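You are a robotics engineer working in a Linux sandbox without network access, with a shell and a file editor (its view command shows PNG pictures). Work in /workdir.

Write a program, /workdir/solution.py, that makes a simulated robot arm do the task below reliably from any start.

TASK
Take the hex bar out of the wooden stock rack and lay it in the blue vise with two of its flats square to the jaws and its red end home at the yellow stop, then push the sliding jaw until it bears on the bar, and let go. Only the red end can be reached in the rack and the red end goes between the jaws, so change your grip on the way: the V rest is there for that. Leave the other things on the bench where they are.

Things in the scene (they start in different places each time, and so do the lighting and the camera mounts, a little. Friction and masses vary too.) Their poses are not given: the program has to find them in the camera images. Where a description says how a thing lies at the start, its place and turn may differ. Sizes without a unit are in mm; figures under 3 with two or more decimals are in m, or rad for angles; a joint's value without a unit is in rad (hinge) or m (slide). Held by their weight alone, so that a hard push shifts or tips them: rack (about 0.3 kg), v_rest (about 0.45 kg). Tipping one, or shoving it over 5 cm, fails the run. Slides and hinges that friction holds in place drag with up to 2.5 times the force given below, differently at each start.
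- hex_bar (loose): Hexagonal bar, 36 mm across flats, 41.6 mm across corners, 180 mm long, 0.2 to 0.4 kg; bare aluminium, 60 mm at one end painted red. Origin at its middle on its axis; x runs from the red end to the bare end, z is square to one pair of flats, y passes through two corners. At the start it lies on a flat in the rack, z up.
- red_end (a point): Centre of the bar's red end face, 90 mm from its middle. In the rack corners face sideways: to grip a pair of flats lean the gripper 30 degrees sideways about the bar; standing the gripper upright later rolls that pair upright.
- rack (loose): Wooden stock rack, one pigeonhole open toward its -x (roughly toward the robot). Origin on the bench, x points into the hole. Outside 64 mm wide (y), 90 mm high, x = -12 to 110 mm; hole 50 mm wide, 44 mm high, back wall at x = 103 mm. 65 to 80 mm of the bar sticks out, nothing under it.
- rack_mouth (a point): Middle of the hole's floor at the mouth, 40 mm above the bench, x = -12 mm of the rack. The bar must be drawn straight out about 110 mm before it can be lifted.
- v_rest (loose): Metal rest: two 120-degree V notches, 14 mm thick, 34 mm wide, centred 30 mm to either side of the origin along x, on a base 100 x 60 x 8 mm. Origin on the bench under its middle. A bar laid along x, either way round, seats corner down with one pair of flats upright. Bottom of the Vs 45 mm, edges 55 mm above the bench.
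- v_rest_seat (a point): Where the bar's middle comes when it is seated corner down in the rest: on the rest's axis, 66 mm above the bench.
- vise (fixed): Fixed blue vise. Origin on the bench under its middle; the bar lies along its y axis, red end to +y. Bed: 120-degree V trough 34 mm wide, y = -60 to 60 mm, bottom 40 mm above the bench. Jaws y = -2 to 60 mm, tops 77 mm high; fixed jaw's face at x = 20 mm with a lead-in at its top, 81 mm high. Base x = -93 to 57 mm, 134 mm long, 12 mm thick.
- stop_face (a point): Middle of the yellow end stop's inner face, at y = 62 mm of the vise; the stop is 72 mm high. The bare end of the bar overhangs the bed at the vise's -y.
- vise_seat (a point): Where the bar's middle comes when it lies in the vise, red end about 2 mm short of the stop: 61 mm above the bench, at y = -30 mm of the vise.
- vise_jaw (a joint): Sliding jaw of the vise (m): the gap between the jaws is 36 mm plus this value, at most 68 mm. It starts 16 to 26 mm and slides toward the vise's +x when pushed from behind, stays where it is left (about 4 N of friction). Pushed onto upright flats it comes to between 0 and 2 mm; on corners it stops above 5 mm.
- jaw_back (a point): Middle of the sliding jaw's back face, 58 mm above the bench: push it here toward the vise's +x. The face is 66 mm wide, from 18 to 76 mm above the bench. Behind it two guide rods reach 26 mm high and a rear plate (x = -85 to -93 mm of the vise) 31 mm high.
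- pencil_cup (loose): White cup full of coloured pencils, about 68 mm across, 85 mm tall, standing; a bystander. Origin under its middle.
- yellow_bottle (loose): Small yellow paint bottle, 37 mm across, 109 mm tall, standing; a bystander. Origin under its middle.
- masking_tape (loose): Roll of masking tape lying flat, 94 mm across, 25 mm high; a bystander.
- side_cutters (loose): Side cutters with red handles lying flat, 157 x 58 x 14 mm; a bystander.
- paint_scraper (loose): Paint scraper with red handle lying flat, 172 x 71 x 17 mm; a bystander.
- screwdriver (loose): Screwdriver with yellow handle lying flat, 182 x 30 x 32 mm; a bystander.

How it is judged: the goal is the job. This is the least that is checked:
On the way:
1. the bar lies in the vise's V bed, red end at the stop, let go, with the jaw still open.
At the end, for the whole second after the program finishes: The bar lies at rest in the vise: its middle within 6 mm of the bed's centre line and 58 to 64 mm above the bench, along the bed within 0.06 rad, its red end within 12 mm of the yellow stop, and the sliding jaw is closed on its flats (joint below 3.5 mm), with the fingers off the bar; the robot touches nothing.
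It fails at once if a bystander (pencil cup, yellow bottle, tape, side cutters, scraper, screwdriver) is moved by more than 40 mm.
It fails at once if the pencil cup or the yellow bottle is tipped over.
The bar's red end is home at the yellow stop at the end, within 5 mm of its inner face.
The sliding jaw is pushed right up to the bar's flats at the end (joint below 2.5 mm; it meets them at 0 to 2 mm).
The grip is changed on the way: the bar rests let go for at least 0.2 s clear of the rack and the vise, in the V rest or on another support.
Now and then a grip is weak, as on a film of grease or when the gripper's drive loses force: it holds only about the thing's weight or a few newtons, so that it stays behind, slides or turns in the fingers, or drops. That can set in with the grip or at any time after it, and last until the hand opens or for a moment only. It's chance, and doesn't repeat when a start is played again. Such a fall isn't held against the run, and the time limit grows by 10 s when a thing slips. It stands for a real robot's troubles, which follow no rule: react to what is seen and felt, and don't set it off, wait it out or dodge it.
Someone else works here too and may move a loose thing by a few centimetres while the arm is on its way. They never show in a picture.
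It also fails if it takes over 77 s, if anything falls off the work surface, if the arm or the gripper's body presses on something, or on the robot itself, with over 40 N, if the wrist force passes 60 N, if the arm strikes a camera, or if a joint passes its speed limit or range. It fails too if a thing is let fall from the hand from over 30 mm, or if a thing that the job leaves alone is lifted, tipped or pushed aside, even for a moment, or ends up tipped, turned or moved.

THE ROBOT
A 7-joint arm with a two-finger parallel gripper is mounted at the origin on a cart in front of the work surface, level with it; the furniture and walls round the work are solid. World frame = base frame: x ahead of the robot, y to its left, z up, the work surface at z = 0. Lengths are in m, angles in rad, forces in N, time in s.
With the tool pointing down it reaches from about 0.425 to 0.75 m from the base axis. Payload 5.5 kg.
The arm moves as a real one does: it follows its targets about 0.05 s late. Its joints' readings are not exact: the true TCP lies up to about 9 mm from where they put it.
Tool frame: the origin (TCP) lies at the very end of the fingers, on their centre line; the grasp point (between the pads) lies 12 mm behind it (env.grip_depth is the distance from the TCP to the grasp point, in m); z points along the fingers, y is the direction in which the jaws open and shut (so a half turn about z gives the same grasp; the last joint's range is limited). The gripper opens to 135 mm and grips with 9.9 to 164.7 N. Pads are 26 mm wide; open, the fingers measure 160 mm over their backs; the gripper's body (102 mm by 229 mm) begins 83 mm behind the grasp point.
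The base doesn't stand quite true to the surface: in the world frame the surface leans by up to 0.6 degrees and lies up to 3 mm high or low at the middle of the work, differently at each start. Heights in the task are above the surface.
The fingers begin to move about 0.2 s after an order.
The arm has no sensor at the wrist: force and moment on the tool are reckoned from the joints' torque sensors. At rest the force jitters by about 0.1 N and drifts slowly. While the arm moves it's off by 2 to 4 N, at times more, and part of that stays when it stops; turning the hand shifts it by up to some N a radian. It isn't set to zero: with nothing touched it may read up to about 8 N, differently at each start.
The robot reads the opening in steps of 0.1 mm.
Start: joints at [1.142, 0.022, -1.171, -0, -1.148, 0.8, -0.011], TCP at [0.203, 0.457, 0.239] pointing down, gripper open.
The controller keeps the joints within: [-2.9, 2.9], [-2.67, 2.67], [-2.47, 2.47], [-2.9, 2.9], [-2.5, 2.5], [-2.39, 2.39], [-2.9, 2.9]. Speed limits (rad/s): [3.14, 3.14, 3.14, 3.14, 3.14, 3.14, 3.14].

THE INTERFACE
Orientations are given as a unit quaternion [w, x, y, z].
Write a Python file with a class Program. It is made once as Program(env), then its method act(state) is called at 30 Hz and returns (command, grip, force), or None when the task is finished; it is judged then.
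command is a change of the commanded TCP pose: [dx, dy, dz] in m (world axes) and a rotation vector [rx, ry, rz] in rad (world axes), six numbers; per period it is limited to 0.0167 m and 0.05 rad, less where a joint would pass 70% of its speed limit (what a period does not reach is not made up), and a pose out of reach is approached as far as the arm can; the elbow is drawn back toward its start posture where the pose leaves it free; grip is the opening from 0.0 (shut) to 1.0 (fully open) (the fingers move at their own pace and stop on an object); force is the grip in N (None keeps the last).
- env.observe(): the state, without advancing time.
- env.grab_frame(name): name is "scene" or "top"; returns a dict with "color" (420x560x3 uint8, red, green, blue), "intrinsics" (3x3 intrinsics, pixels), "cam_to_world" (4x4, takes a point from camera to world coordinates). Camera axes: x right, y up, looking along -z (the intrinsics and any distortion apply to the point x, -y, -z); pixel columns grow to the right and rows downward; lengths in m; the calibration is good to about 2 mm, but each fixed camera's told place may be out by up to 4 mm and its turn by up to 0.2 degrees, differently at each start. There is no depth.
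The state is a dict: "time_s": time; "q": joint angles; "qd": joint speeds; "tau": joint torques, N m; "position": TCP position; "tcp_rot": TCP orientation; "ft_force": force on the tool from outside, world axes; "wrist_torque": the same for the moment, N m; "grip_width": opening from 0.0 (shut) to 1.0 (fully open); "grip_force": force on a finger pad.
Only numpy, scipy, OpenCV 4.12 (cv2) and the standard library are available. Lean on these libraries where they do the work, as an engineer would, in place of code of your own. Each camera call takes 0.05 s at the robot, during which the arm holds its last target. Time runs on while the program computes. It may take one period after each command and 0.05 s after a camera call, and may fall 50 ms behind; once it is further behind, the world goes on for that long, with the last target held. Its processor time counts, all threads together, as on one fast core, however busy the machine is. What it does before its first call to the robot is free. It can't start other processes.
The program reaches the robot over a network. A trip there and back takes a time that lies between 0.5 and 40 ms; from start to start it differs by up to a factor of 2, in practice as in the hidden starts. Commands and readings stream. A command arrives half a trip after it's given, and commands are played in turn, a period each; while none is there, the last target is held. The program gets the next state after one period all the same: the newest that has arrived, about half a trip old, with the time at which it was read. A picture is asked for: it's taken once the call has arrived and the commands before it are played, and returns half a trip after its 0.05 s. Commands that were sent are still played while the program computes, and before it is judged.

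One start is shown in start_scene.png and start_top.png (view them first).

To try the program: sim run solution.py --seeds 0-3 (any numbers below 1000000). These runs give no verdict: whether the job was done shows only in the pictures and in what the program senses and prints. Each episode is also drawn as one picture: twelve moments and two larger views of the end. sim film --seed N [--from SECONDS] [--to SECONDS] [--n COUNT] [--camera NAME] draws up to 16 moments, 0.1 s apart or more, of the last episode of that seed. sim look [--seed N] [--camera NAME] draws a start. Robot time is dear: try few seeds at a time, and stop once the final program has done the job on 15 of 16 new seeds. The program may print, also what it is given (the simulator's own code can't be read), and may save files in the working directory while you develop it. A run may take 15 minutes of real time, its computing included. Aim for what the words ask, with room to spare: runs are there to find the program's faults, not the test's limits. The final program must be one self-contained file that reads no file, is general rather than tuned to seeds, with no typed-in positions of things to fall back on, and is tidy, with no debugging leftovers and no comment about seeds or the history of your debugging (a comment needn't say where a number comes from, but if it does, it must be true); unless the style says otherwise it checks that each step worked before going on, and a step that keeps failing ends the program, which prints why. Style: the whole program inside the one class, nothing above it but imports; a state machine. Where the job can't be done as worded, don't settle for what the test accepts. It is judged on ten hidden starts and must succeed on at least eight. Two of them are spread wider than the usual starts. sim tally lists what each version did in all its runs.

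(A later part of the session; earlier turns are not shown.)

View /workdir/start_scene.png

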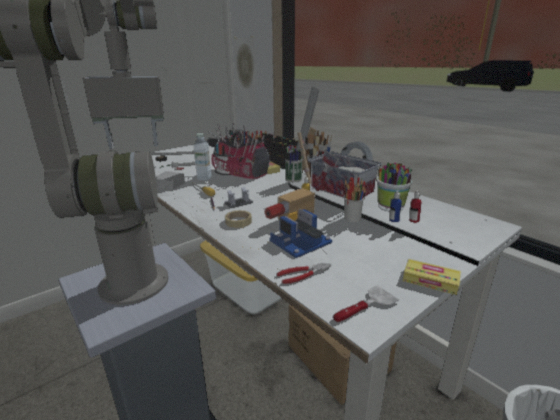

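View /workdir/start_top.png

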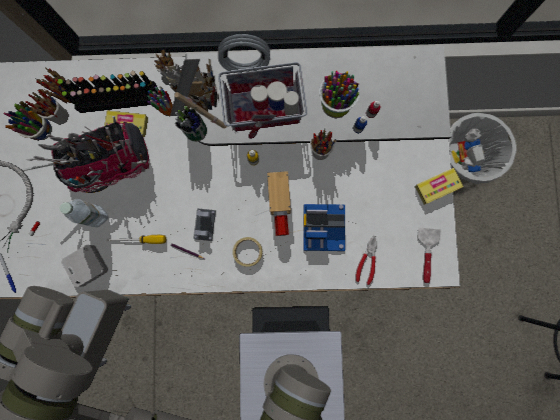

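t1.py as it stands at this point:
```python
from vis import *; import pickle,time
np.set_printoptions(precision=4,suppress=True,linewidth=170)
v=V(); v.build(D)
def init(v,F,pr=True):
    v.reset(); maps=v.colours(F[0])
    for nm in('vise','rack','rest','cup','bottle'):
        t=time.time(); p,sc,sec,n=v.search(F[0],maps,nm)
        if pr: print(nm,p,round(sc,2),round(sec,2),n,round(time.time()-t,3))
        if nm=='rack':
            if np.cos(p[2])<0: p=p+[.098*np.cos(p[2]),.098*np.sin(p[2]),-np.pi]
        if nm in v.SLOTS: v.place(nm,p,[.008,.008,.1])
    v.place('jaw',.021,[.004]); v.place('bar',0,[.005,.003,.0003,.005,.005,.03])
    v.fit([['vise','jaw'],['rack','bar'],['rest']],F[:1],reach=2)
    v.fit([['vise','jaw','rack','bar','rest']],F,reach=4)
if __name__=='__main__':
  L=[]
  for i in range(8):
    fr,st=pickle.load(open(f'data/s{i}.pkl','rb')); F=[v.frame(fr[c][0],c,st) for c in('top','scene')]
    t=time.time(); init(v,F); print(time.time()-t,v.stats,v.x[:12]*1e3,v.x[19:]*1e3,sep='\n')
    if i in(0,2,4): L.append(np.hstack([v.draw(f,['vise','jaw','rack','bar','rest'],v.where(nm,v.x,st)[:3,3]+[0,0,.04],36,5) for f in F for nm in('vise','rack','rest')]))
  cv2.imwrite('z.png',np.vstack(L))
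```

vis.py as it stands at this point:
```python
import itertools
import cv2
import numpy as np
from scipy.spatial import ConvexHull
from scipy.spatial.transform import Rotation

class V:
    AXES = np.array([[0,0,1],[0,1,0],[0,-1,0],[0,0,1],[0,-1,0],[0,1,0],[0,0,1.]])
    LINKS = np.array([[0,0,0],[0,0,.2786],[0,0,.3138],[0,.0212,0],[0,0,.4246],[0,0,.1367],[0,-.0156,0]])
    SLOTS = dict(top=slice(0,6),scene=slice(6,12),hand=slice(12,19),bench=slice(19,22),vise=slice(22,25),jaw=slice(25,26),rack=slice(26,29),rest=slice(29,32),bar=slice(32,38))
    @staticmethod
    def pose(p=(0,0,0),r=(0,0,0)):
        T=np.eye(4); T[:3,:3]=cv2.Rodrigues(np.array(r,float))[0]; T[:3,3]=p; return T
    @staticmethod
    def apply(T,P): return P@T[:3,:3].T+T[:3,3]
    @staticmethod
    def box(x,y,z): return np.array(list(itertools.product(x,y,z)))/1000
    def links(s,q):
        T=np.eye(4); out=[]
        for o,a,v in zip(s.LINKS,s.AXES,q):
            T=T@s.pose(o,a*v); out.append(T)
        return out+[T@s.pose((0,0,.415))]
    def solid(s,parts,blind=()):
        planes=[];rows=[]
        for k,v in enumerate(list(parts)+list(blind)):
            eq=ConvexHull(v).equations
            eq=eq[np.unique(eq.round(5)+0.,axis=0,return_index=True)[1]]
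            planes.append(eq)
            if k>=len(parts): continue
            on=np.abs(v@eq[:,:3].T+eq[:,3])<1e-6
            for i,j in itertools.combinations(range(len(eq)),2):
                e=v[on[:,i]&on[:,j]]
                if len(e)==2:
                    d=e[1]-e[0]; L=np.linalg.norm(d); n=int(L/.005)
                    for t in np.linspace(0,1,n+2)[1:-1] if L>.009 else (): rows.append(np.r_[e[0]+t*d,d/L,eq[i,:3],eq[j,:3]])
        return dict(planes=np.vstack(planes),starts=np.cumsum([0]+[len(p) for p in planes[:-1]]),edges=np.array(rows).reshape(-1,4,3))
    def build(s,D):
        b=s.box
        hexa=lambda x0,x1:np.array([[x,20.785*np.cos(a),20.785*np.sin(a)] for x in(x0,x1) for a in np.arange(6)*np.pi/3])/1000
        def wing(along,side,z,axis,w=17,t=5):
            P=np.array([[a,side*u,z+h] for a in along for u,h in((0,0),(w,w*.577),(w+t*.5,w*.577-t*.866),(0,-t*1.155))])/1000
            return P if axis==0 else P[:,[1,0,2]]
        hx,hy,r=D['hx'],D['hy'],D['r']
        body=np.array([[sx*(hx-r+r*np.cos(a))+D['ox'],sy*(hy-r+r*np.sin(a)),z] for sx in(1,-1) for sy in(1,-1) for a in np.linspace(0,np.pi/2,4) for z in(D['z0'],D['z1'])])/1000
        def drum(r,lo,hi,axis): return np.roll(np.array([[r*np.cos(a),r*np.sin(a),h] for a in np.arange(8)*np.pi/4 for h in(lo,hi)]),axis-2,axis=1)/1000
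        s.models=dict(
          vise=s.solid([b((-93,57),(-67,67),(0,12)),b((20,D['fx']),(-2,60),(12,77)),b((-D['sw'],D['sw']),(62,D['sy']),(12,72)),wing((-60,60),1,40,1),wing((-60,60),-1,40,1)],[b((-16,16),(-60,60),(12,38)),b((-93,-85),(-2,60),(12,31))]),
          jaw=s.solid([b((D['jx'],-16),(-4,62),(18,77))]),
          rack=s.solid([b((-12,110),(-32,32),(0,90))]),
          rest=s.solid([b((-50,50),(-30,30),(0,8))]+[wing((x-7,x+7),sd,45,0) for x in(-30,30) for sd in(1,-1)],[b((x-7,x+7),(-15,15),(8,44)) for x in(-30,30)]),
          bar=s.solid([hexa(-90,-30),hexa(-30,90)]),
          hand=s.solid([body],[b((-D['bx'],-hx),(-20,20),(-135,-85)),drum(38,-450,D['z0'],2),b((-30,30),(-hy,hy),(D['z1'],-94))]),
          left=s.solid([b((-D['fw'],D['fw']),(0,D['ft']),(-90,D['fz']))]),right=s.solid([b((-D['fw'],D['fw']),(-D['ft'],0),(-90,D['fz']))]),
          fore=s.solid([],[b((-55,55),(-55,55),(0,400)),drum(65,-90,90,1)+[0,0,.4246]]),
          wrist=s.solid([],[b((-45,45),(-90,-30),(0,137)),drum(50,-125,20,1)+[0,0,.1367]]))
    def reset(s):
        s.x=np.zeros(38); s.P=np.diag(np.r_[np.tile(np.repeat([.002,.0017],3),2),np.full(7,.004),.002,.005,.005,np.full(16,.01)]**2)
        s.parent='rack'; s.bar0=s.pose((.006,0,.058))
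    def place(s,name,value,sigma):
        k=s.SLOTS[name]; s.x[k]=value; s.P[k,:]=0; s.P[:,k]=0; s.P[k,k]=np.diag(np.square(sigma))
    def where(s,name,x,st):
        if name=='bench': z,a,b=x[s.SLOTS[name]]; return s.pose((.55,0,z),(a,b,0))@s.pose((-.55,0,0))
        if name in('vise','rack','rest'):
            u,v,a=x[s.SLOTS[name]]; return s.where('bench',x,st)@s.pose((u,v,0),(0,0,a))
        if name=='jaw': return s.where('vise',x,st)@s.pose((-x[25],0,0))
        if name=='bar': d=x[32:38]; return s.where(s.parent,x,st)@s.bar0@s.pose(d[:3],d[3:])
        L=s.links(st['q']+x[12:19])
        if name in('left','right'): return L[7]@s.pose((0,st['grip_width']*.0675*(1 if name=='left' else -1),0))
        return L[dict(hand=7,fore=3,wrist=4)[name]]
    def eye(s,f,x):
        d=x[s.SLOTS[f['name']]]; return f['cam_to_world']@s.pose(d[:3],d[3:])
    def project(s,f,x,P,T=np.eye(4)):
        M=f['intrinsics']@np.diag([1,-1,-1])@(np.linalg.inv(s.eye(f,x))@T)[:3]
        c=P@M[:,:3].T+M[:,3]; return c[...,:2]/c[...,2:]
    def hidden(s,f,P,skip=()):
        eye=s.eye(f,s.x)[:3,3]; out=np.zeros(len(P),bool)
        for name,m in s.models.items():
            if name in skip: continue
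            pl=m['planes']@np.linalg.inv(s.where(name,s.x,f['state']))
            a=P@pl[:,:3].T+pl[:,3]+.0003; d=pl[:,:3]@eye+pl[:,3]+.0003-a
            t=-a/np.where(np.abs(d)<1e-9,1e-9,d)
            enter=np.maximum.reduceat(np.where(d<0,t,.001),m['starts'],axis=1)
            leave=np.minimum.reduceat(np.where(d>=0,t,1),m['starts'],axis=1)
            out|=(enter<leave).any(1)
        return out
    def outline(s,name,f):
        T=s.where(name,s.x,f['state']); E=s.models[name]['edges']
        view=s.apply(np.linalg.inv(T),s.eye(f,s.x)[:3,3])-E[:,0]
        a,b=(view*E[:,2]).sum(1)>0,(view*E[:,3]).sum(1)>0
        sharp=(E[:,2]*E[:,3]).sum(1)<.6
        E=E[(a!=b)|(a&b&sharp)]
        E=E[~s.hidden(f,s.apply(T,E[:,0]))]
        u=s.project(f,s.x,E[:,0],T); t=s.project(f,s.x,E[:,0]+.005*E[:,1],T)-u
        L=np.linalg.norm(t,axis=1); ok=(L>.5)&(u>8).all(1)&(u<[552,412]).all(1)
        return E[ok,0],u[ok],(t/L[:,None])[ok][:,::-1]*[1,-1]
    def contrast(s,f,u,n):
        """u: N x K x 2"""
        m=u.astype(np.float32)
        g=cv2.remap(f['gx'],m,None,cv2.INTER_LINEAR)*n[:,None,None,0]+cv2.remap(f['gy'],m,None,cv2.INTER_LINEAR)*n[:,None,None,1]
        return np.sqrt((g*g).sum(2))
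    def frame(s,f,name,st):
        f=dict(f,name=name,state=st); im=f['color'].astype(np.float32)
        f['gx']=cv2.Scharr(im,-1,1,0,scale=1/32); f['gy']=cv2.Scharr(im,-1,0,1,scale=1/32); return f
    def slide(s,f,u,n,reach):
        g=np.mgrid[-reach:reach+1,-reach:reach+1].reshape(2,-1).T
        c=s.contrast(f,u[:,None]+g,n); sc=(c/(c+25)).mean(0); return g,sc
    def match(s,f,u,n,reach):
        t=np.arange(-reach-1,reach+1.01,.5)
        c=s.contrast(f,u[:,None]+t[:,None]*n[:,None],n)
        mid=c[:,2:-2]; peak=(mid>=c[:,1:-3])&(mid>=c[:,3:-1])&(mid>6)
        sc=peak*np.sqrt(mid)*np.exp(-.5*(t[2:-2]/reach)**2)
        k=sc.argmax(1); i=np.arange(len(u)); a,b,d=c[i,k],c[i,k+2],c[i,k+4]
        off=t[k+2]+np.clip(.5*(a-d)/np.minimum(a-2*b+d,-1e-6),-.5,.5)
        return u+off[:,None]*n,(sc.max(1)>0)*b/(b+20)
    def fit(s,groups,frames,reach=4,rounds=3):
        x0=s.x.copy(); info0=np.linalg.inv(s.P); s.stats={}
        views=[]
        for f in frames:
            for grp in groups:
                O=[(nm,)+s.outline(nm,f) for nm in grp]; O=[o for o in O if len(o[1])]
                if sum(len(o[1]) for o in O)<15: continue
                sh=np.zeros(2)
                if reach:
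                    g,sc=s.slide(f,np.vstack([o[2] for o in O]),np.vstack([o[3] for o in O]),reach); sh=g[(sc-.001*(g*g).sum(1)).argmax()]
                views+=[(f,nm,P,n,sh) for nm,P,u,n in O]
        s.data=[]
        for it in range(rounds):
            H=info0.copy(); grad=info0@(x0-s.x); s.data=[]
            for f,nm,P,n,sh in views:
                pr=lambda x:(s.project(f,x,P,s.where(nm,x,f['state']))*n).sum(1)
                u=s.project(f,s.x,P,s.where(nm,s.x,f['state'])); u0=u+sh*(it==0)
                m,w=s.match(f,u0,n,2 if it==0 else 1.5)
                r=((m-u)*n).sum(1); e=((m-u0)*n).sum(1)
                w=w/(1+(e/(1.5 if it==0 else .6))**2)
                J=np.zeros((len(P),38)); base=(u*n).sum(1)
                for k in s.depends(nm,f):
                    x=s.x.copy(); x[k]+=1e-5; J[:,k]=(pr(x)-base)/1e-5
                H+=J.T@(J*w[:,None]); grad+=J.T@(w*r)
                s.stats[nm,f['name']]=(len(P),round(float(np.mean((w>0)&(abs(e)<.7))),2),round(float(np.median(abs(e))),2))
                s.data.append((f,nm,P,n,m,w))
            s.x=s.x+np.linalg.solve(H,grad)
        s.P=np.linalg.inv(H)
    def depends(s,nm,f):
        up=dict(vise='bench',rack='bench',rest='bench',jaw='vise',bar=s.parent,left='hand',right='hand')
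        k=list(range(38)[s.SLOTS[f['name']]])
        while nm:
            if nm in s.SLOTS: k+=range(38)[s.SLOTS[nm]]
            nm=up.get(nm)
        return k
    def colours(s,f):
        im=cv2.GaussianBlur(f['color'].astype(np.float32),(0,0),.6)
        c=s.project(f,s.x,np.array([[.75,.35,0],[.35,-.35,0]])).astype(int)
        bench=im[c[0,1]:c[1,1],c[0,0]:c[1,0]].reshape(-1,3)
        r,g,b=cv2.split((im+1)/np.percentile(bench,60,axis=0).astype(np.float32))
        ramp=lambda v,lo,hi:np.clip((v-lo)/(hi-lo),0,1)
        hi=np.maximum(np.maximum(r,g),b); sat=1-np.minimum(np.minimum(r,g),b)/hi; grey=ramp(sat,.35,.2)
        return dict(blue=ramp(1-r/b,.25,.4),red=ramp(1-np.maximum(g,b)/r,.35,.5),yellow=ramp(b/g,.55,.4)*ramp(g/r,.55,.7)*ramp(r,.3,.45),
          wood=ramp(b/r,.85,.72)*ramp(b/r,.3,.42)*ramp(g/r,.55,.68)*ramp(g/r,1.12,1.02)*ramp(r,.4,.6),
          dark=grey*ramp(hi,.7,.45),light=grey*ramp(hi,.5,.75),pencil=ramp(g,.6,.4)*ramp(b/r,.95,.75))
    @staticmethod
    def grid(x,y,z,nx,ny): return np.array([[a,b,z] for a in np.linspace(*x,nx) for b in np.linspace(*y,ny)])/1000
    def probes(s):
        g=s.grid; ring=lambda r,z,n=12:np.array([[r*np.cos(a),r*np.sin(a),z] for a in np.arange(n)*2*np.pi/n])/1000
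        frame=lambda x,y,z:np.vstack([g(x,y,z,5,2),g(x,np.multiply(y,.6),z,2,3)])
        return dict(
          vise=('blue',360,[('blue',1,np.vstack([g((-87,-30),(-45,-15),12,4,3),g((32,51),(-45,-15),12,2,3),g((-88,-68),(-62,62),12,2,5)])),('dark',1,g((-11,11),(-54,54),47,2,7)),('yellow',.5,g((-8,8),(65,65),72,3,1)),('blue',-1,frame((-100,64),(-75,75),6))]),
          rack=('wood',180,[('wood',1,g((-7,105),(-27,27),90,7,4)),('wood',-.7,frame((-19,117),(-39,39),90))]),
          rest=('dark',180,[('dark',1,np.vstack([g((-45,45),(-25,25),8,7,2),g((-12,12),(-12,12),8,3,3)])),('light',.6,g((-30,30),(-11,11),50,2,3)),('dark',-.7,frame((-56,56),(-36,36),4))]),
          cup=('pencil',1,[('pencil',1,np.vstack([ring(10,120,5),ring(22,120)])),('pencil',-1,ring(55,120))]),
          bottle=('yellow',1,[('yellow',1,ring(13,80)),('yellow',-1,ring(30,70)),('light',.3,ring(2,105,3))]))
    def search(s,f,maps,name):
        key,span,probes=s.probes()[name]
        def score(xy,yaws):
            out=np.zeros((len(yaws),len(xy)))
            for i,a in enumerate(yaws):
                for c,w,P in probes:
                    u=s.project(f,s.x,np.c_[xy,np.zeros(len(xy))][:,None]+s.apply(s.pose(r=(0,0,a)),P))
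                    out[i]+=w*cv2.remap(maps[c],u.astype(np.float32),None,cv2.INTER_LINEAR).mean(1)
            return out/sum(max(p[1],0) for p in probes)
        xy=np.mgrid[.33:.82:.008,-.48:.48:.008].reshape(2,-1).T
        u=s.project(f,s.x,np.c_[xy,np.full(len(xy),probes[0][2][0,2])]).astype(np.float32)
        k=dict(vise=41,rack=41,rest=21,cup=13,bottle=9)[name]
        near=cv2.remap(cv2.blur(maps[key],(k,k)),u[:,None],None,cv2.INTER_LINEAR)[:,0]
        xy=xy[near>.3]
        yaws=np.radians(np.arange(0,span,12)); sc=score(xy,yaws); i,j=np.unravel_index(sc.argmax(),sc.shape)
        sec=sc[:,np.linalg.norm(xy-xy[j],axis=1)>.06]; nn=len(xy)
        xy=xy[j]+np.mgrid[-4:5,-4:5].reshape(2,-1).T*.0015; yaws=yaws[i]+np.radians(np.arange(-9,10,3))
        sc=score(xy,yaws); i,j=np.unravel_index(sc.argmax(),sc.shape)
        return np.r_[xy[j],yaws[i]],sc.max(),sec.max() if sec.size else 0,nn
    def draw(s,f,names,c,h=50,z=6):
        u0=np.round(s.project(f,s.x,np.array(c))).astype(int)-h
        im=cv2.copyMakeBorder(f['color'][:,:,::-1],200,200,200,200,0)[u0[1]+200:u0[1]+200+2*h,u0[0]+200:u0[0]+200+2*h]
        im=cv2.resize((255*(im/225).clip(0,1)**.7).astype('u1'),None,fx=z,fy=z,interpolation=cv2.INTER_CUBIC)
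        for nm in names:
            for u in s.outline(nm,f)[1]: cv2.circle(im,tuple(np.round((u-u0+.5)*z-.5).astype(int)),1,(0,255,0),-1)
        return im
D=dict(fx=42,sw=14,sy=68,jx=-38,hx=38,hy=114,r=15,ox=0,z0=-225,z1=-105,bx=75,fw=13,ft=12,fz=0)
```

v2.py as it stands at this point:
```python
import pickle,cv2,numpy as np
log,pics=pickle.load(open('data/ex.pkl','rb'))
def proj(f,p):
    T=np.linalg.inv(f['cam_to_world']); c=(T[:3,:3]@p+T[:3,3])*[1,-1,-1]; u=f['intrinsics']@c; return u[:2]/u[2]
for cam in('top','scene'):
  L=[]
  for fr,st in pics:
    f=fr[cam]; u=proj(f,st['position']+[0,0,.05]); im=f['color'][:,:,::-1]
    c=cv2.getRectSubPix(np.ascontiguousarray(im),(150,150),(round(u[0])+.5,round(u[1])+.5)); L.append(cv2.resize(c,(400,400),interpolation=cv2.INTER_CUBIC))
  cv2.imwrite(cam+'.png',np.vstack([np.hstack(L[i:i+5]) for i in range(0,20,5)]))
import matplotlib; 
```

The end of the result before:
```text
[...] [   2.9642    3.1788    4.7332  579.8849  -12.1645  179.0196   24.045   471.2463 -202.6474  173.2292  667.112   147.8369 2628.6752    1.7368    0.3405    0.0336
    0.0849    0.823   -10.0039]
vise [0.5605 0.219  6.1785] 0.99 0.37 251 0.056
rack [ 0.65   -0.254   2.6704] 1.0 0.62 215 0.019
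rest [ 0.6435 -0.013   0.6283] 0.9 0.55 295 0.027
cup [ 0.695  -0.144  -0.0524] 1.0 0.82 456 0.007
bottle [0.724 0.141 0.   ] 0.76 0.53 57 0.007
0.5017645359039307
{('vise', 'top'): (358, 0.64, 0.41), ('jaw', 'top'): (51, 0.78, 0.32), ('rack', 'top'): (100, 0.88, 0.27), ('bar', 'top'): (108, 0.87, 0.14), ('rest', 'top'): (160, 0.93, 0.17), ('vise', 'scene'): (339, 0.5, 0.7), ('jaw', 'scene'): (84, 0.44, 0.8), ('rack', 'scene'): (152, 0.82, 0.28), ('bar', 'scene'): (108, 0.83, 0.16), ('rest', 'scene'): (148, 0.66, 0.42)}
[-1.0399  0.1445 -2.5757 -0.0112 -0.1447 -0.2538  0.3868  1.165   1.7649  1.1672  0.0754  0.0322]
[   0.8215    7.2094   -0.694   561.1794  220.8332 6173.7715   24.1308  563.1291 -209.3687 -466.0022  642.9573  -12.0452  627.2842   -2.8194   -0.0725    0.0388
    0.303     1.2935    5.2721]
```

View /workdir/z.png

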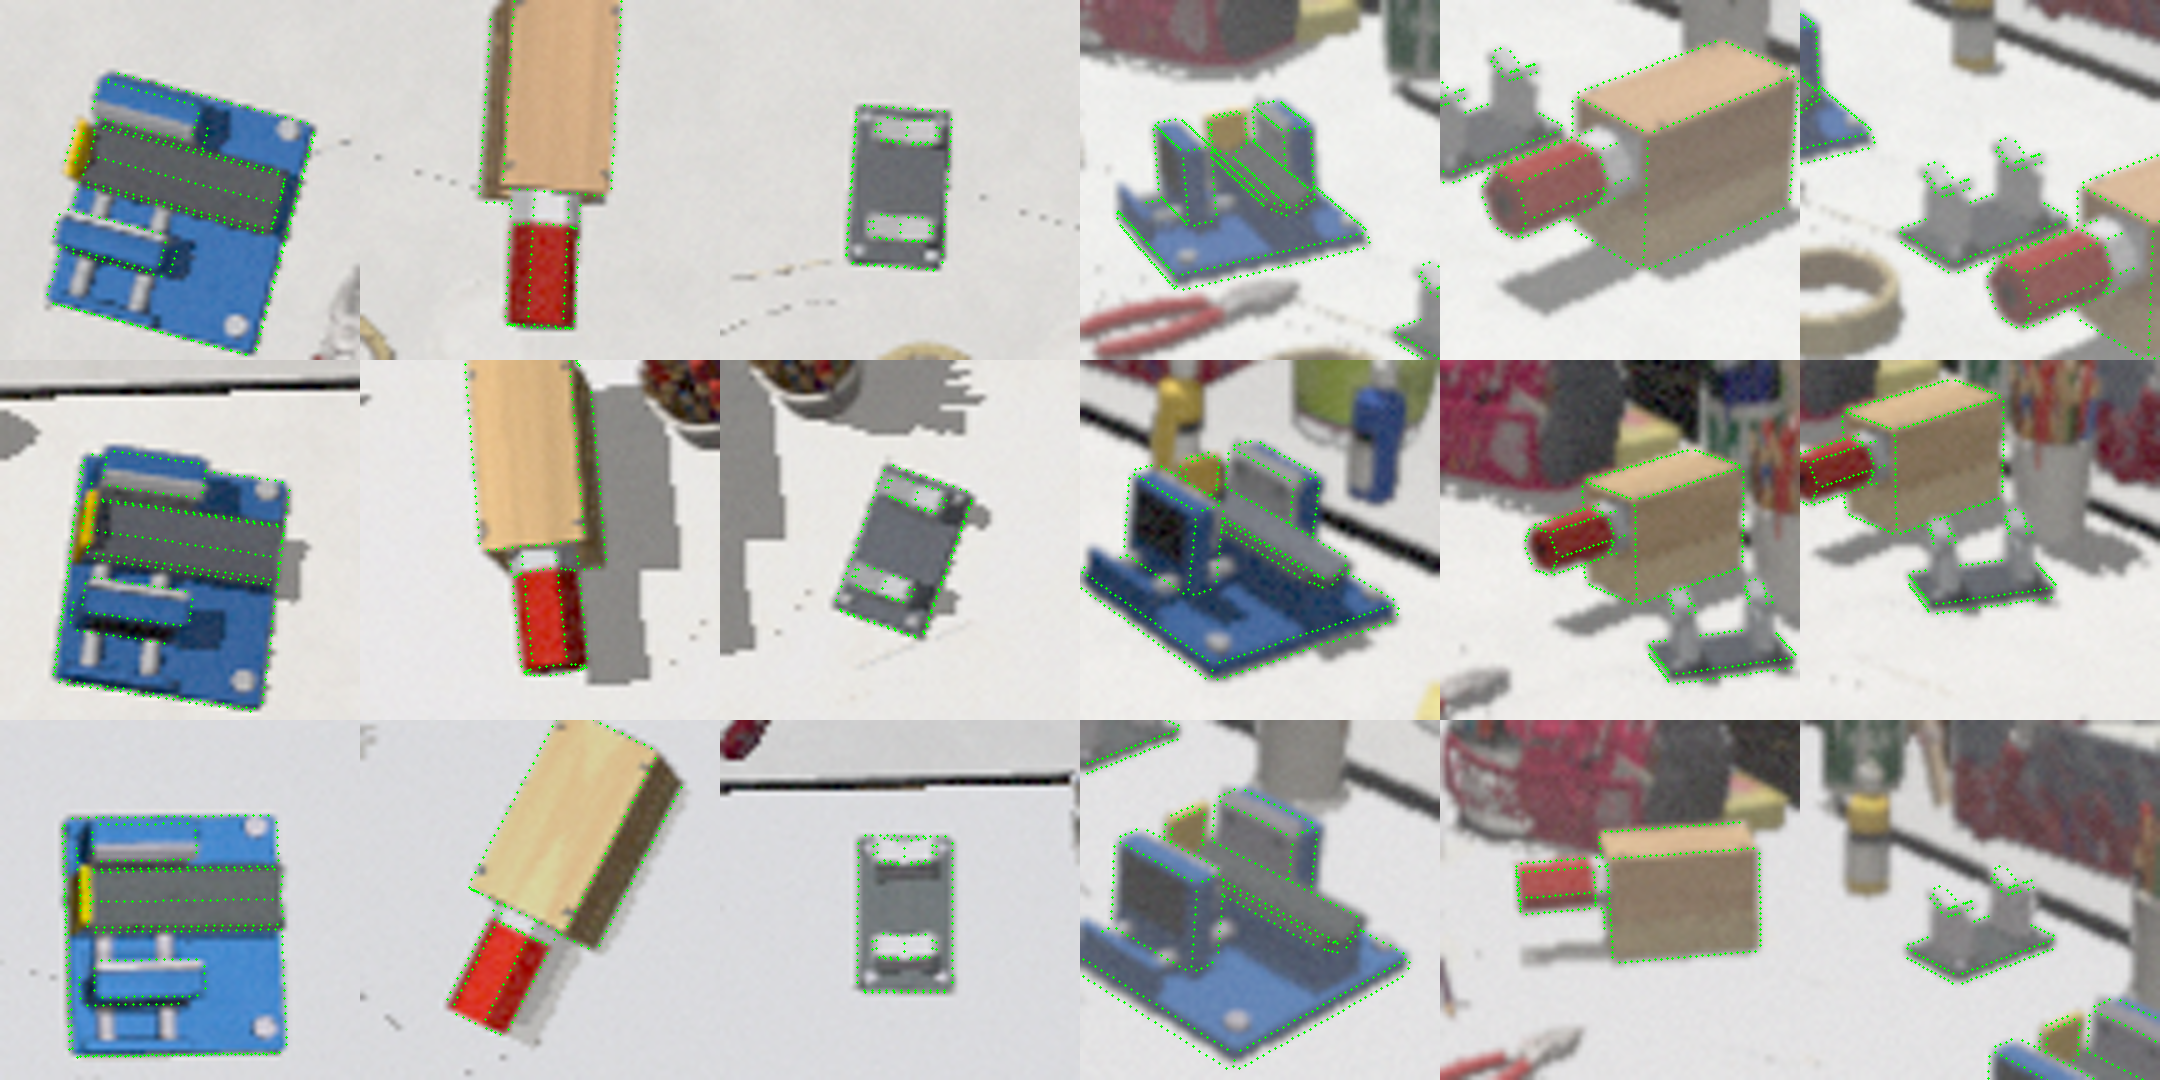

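```bash
cd /workdir; python3 - <<'E'
s=open('vis.py').read()
s=s.replace("""                if len(e)==2:
""","""                if len(e)==2 and not (k in seam and np.abs(e[:,seam[k]]).max()<1e-6) and not (k in seam and any(np.abs(v[on[:,m]][:,seam[k]]).max()<1e-6 for m in(i,j))):
""").replace("def solid(s,parts,blind=()):","def solid(s,parts,blind=(),thin=(),seam={}):")
s=s.replace("eq[i,:3],eq[j,:3]])","eq[i,:3],eq[j,:3],[k not in thin and eq[i,:3]@eq[j,:3]<.6,k,i*20+j]])").replace("reshape(-1,4,3)","reshape(-1,5,3)").replace("sharp=(E[:,2]*E[:,3]).sum(1)<.6","sharp=E[:,4,0]>0")
s=s.replace("(12,31))]),","(12,31))],thin=(0,2,3,4),seam={3:0,4:0}),").replace("(8,44)) for x in(-30,30)]),","(8,44)) for x in(-30,30)],thin=range(5),seam={k:1 for k in range(1,5)}),")
open('vis.py','w').write(s)
E
cat > t2.py <<'E'
from t1 import *
log,pics=pickle.load(open('data/ex.pkl','rb'))
FF=[[v.frame(fr[c],c,st) for c in('top','scene')] for fr,st in pics]
init(v,FF[0],False)
L=[]
for i in (0,3,4,5,6,7,8,11,13,19):
    F=FF[i]; c=F[0]['state']['position']+[0,0,.11]
    L+=[v.draw(f,['hand','left','right'],c,60,4) for f in F]
cv2.imwrite('z.png',np.vstack([np.hstack(L[i:i+4]) for i in range(0,20,4)]))
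E
python3 t2.py
```

View /workdir/z.png

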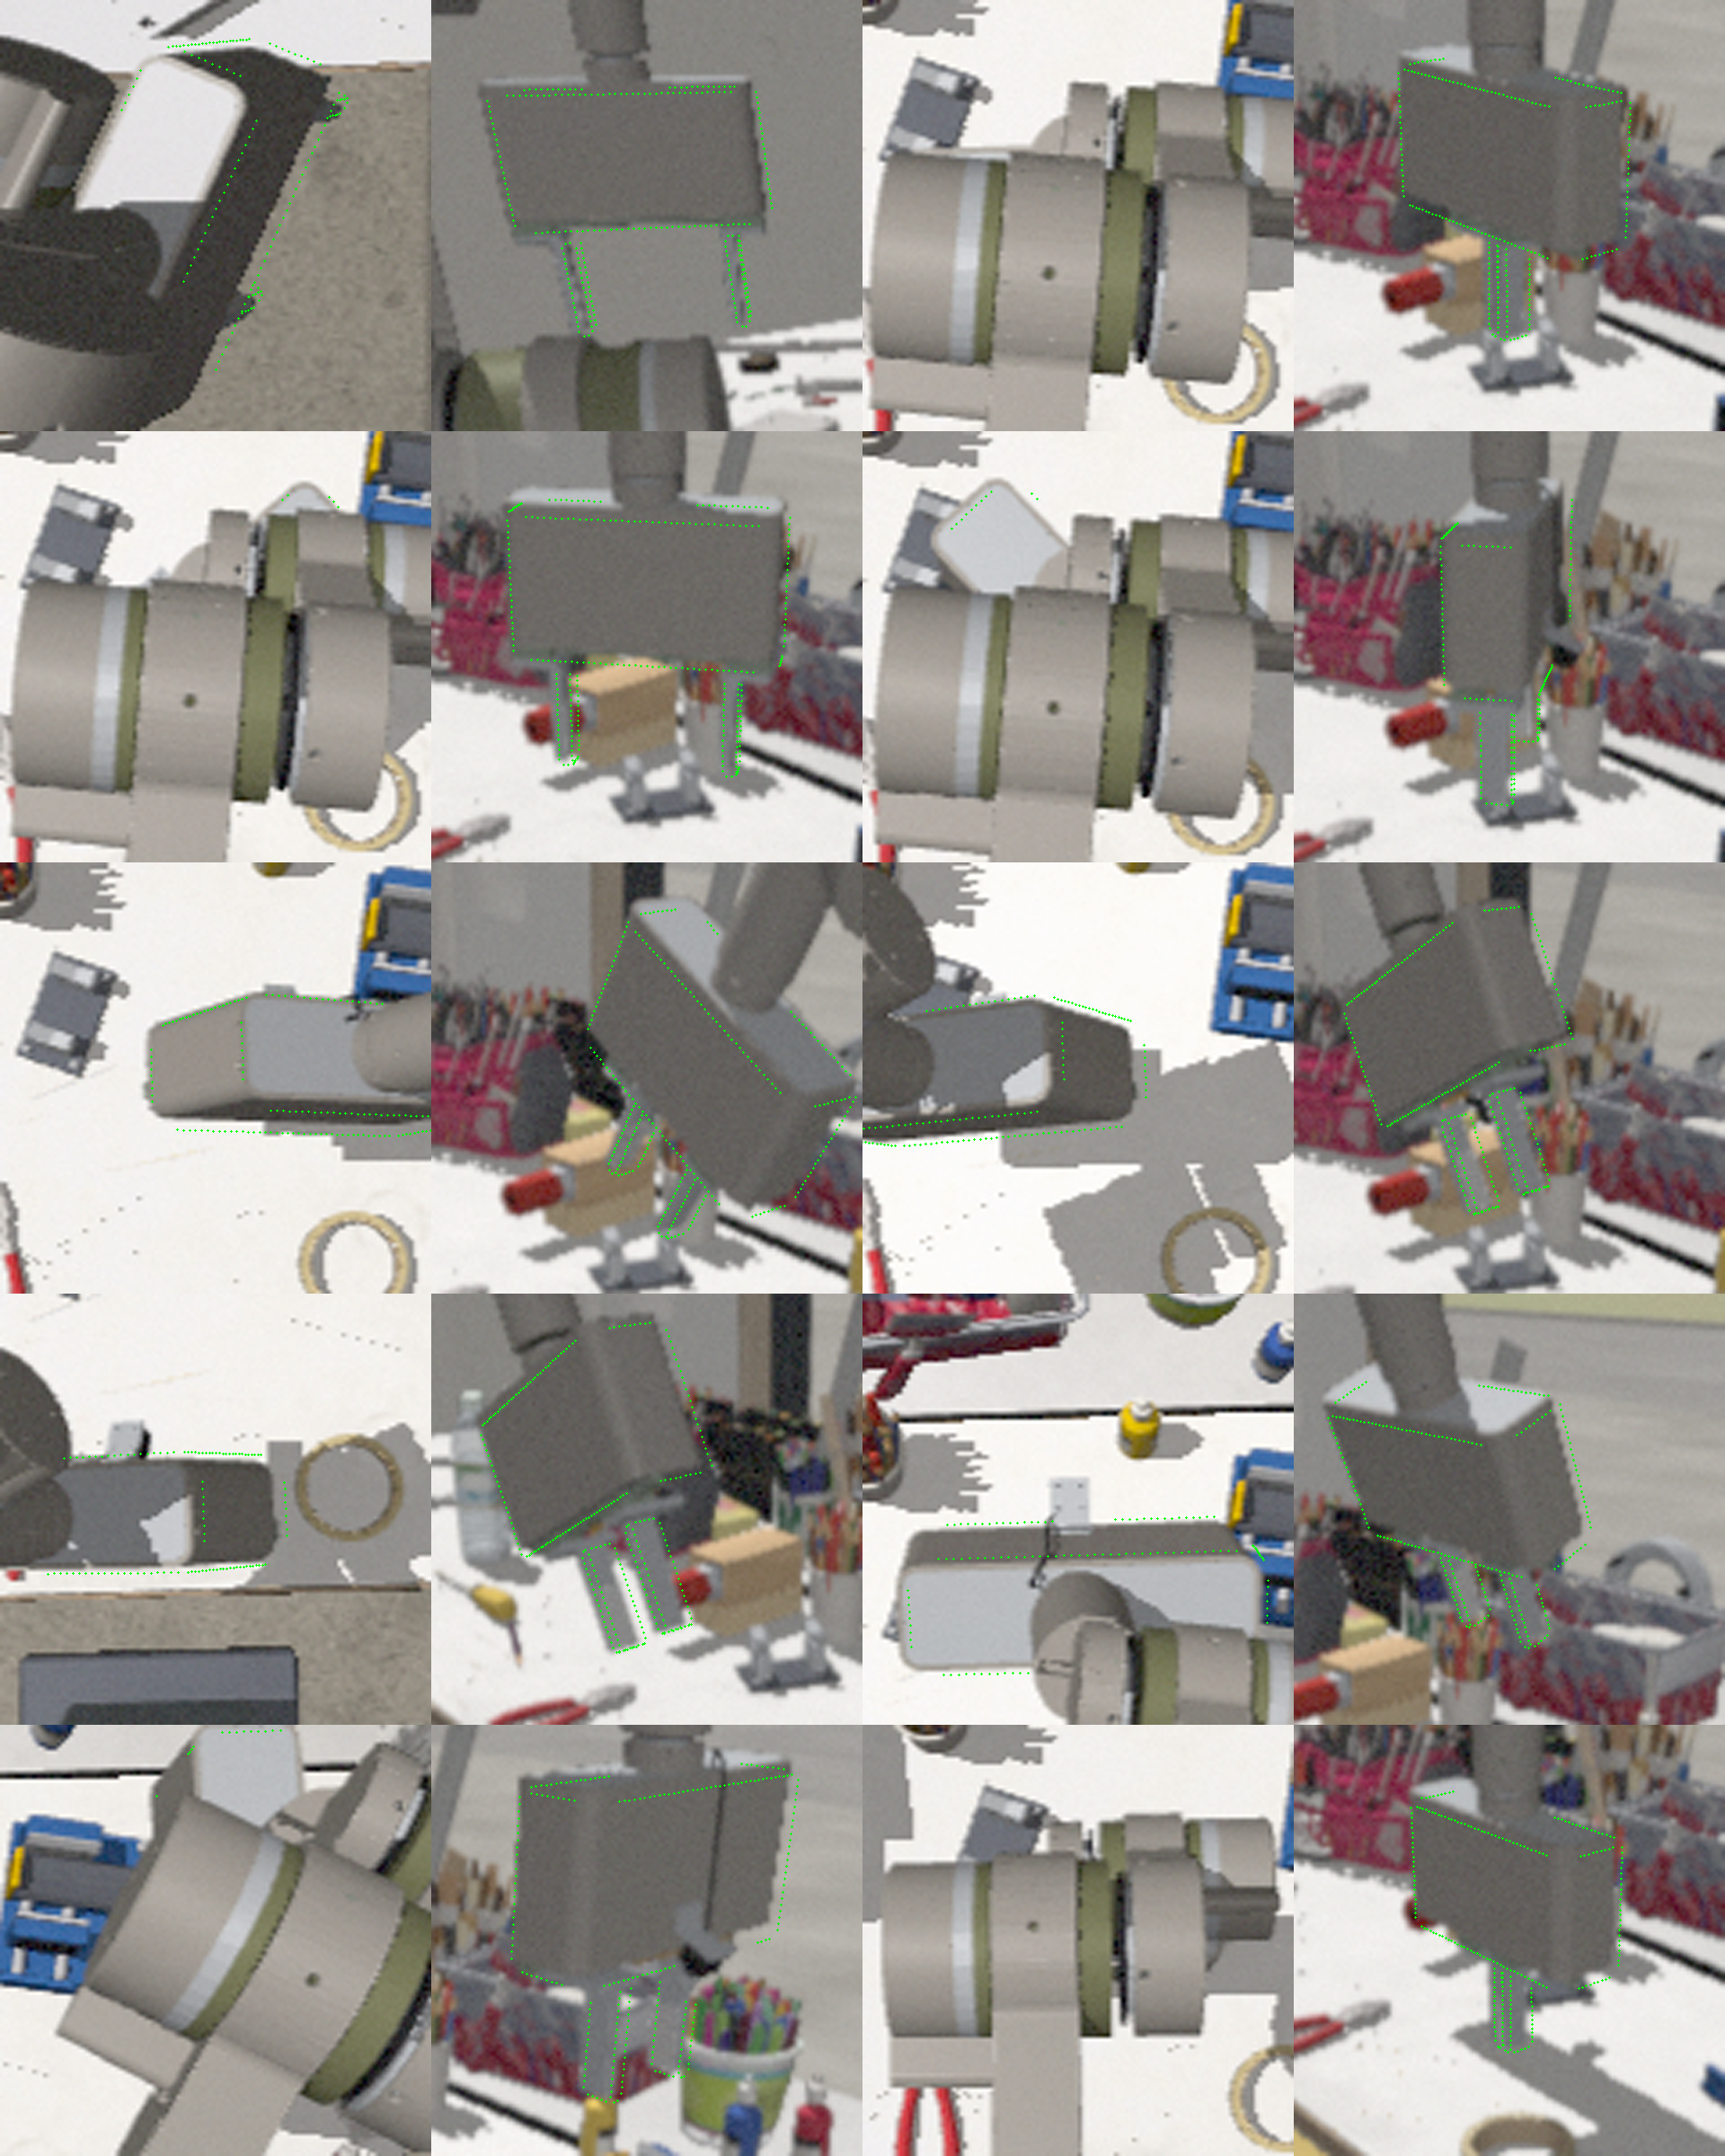

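```bash
cd /workdir; sed -i "s/(D\['z1'\],-94))\]),/(D['z1'],-94))],thin=(0,)),/; s/(-90,D\['fz'\]))\])/(-90,D['fz']))],thin=(0,))/g" vis.py
cat > t3.py <<'E'
from t1 import *
log,pics=pickle.load(open('data/ex.pkl','rb'))
FF=[[v.frame(fr[c],c,st) for c in('top','scene')] for fr,st in pics]
D.update(hx=32,z0=-231,r=13,bx=72,ft=10)
G=['hand','left','right']
allF=[f for F in FF for f in F]
def score(names):
    v.build(D); t=[]
    for f in allF:
        for nm in names:
            P,u,n=v.outline(nm,f)
            if len(P): c=v.contrast(f,u[:,None],n)[:,0]; t.append(c/(c+40))
    return np.concatenate(t).mean()
for it in range(3):
    v.build(D); init(v,FF[0],False); x,P=v.x.copy(),v.P.copy()
    v.fit([G],allF,reach=4,rounds=4); print(v.x[:22]*1e3)
    for k,names in [(k,['hand']) for k in('hx','hy','r','z0','z1','ox')]+[(k,G[1:]) for k in('fw','ft','fz')]:
        d0=D[k]; ds=np.array([-2,-1,0,1,2.])*(2 if k=='r' else 1); sc=[]
        for d in ds: D[k]=d0+d; sc.append(score(names))
        c=np.polyfit(ds,sc,2); D[k]=round(d0+(np.clip(-c[1]/2/c[0],ds[0],ds[-1]) if c[0]<0 else ds[np.argmax(sc)]),1)
    print({k:float(a) for k,a in D.items()})
v.build(D); init(v,FF[0],False); x,P=v.x.copy(),v.P.copy();v.fit([G],allF,reach=4,rounds=4); xa=v.x.copy()
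for F in FF:
    v.x,v.P=x.copy(),P.copy(); v.fit([G],F); st=F[0]['state']
    rel=lambda x:v.where('hand',x,st)[:3,3]-v.where('rest',x,st)[:3,3]
    print((v.where('hand',xa,st)[:3,3]-st['position'])*1e3,(rel(v.x)-rel(xa))*1e3,[(k[0][0]+k[1][0],a[0],a[1]) for k,a in v.stats.items()])
E
OMP_NUM_THREADS=1 python3 t3.py
```

```text
[ 1.2052 -4.0183 -4.8371  0.0708 -0.2227  0.0592  0.7743 -0.1923 -5.5548 -1.3243 -2.1752 -0.4316  3.3127  0.0261 -0.048   7.9337 -1.0578  3.9262 -7.5599 -1.1309  7.8865
  2.1309]
{'fx': 42.0, 'sw': 14.0, 'sy': 68.0, 'jx': -38.0, 'hx': 33.9, 'hy': 113.3, 'r': 13.0, 'ox': -0.1, 'z0': -231.6, 'z1': -107.0, 'bx': 72.0, 'fw': 13.8, 'ft': 12.0, 'fz': 0.2}
[ 0.663  -2.7336 -3.4679 -0.5926 -0.6452  0.658   1.3324  0.4076 -2.2993 -1.8844 -2.0661 -0.9986  3.0374 -0.1846 -0.2064  9.3979 -0.6033  0.7749  0.3212 -1.4127  8.6443
  2.1538]
{'fx': 42.0, 'sw': 14.0, 'sy': 68.0, 'jx': -38.0, 'hx': 34.3, 'hy': 113.8, 'r': 13.4, 'ox': 0.0, 'z0': -232.5, 'z1': -109.0, 'bx': 72.0, 'fw': 13.3, 'ft': 13.1, 'fz': 0.2}
[ 0.6002 -2.1401 -2.4636 -0.8839 -0.6018  0.7616  1.576   0.338  -0.3306 -1.7156 -1.8865 -0.9518  3.4557  1.2107  0.697   9.7699 -0.746   0.1371  1.587  -1.3488  9.1884
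  1.9089]
{'fx': 42.0, 'sw': 14.0, 'sy': 68.0, 'jx': -38.0, 'hx': 34.4, 'hy': 114.3, 'r': 13.5, 'ox': 0.1, 'z0': -233.1, 'z1': -110.6, 'bx': 72.0, 'fw': 12.7, 'ft': 13.6, 'fz': -0.2}
[-6.2761  2.5696 -0.7296] [ 0.3188  0.1689 -3.4893] [('ht', 72, 0.92), ('lt', 13, 1.0), ('rt', 13, 0.77), ('hs', 112, 0.88), ('ls', 36, 0.75), ('rs', 36, 0.47)]
[-1.5119  6.609  -0.7588] [-0.2119 -1.2444 -2.0687] [('ht', 19, 0.95), ('hs', 121, 0.73), ('ls', 40, 0.47), ('rs', 41, 0.88)]
[ 0.3628  6.9557 -0.648 ] [-3.1853 -4.8283  2.0695] [('hs', 120, 0.62), ('ls', 38, 0.76), ('rs', 38, 0.66)]
[ 0.35    6.9582 -0.6564] [-4.2642 -5.5911  1.7514] [('hs', 120, 0.55), ('ls', 19, 0.95), ('rs', 38, 0.55)]
[ 0.349   6.9506 -0.6534] [-5.1043 -6.6916  0.9281] [('hs', 125, 0.69), ('ls', 39, 0.69), ('rs', 39, 0.62)]
[ 0.3542  6.9529 -0.6437] [-7.5875 -8.9099 -5.6869] [('hs', 84, 0.57), ('ls', 17, 0.35), ('rs', 38, 0.76)]
[2.1246 5.8949 1.5774] [-0.0666 -0.0281 -0.2158] [('ht', 98, 0.92), ('hs', 125, 0.57), ('ls', 32, 0.75), ('rs', 32, 0.62)]
[-1.8242  5.833  -2.9126] [ 0.455  -0.4726  0.8058] [('ht', 107, 0.98), ('hs', 96, 0.8), ('ls', 48, 0.65), ('rs', 48, 0.75)]
[-2.3648  5.0258 -2.3906] [-0.8454 -1.2093  0.483 ] [('ht', 92, 0.91), ('hs', 96, 0.82), ('ls', 48, 0.83), ('rs', 48, 0.83)]
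[ 0.612   6.4104 -0.3633] [-1.7822 -2.3701 -1.0636] [('ht', 15, 0.87), ('hs', 121, 0.57), ('ls', 36, 0.72), ('rs', 36, 0.75)]
[ 0.1311  6.3123 -0.8966] [-1.9016 -1.646   0.9991] [('ht', 44, 0.7), ('rt', 13, 0.77), ('hs', 101, 0.84), ('ls', 48, 0.71), ('rs', 48, 0.77)]
[ 0.5768  7.3306 -0.6344] [-0.6043 -1.6527 -0.1409] [('ht', 71, 0.86), ('hs', 121, 0.77), ('ls', 32, 0.66), ('rs', 32, 0.53)]
[-0.3125  7.2775 -1.2713] [-0.3066 -1.7552 -1.2477] [('ht', 32, 0.84), ('hs', 122, 0.62), ('ls', 40, 0.57), ('rs', 40, 0.7)]
[ 3.2222  6.476  -1.0068] [-3.9596 -0.9901 -4.7886] [('ht', 17, 0.94), ('hs', 101, 0.56), ('ls', 32, 0.44), ('rs', 38, 0.5)]
[4.2384 4.8605 1.1049] [-0.7435 -1.5487 -0.3459] [('ht', 112, 0.79), ('lt', 15, 1.0), ('rt', 10, 1.0), ('hs', 120, 0.76), ('ls', 27, 0.81), ('rs', 27, 0.56)]
[-4.2232  4.6475 -2.9196] [0.2431 0.3777 1.4338] [('ht', 117, 0.93), ('lt', 7, 1.0), ('rt', 11, 1.0), ('hs', 96, 0.89), ('ls', 48, 0.62), ('rs', 48, 0.54)]
[-3.3822  6.2073 -0.8492] [-4.4046 -5.8186 -5.3678] [('hs', 125, 0.66), ('ls', 40, 0.72), ('rs', 40, 0.65)]
[-0.323   6.9812 -0.6816] [-2.4734 -5.7134  1.5573] [('hs', 120, 0.67), ('ls', 19, 0.95), ('rs', 38, 0.58)]
[-0.5181  6.9871 -0.6931] [-2.2316 -3.7782  3.4582] [('hs', 120, 0.7), ('ls', 18, 0.89), ('rs', 36, 0.25)]
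[-0.5416  6.9588 -0.6737] [-2.5633 -4.3492  3.0809] [('hs', 120, 0.57), ('ls', 18, 0.83), ('rs', 35, 0.51)]
```

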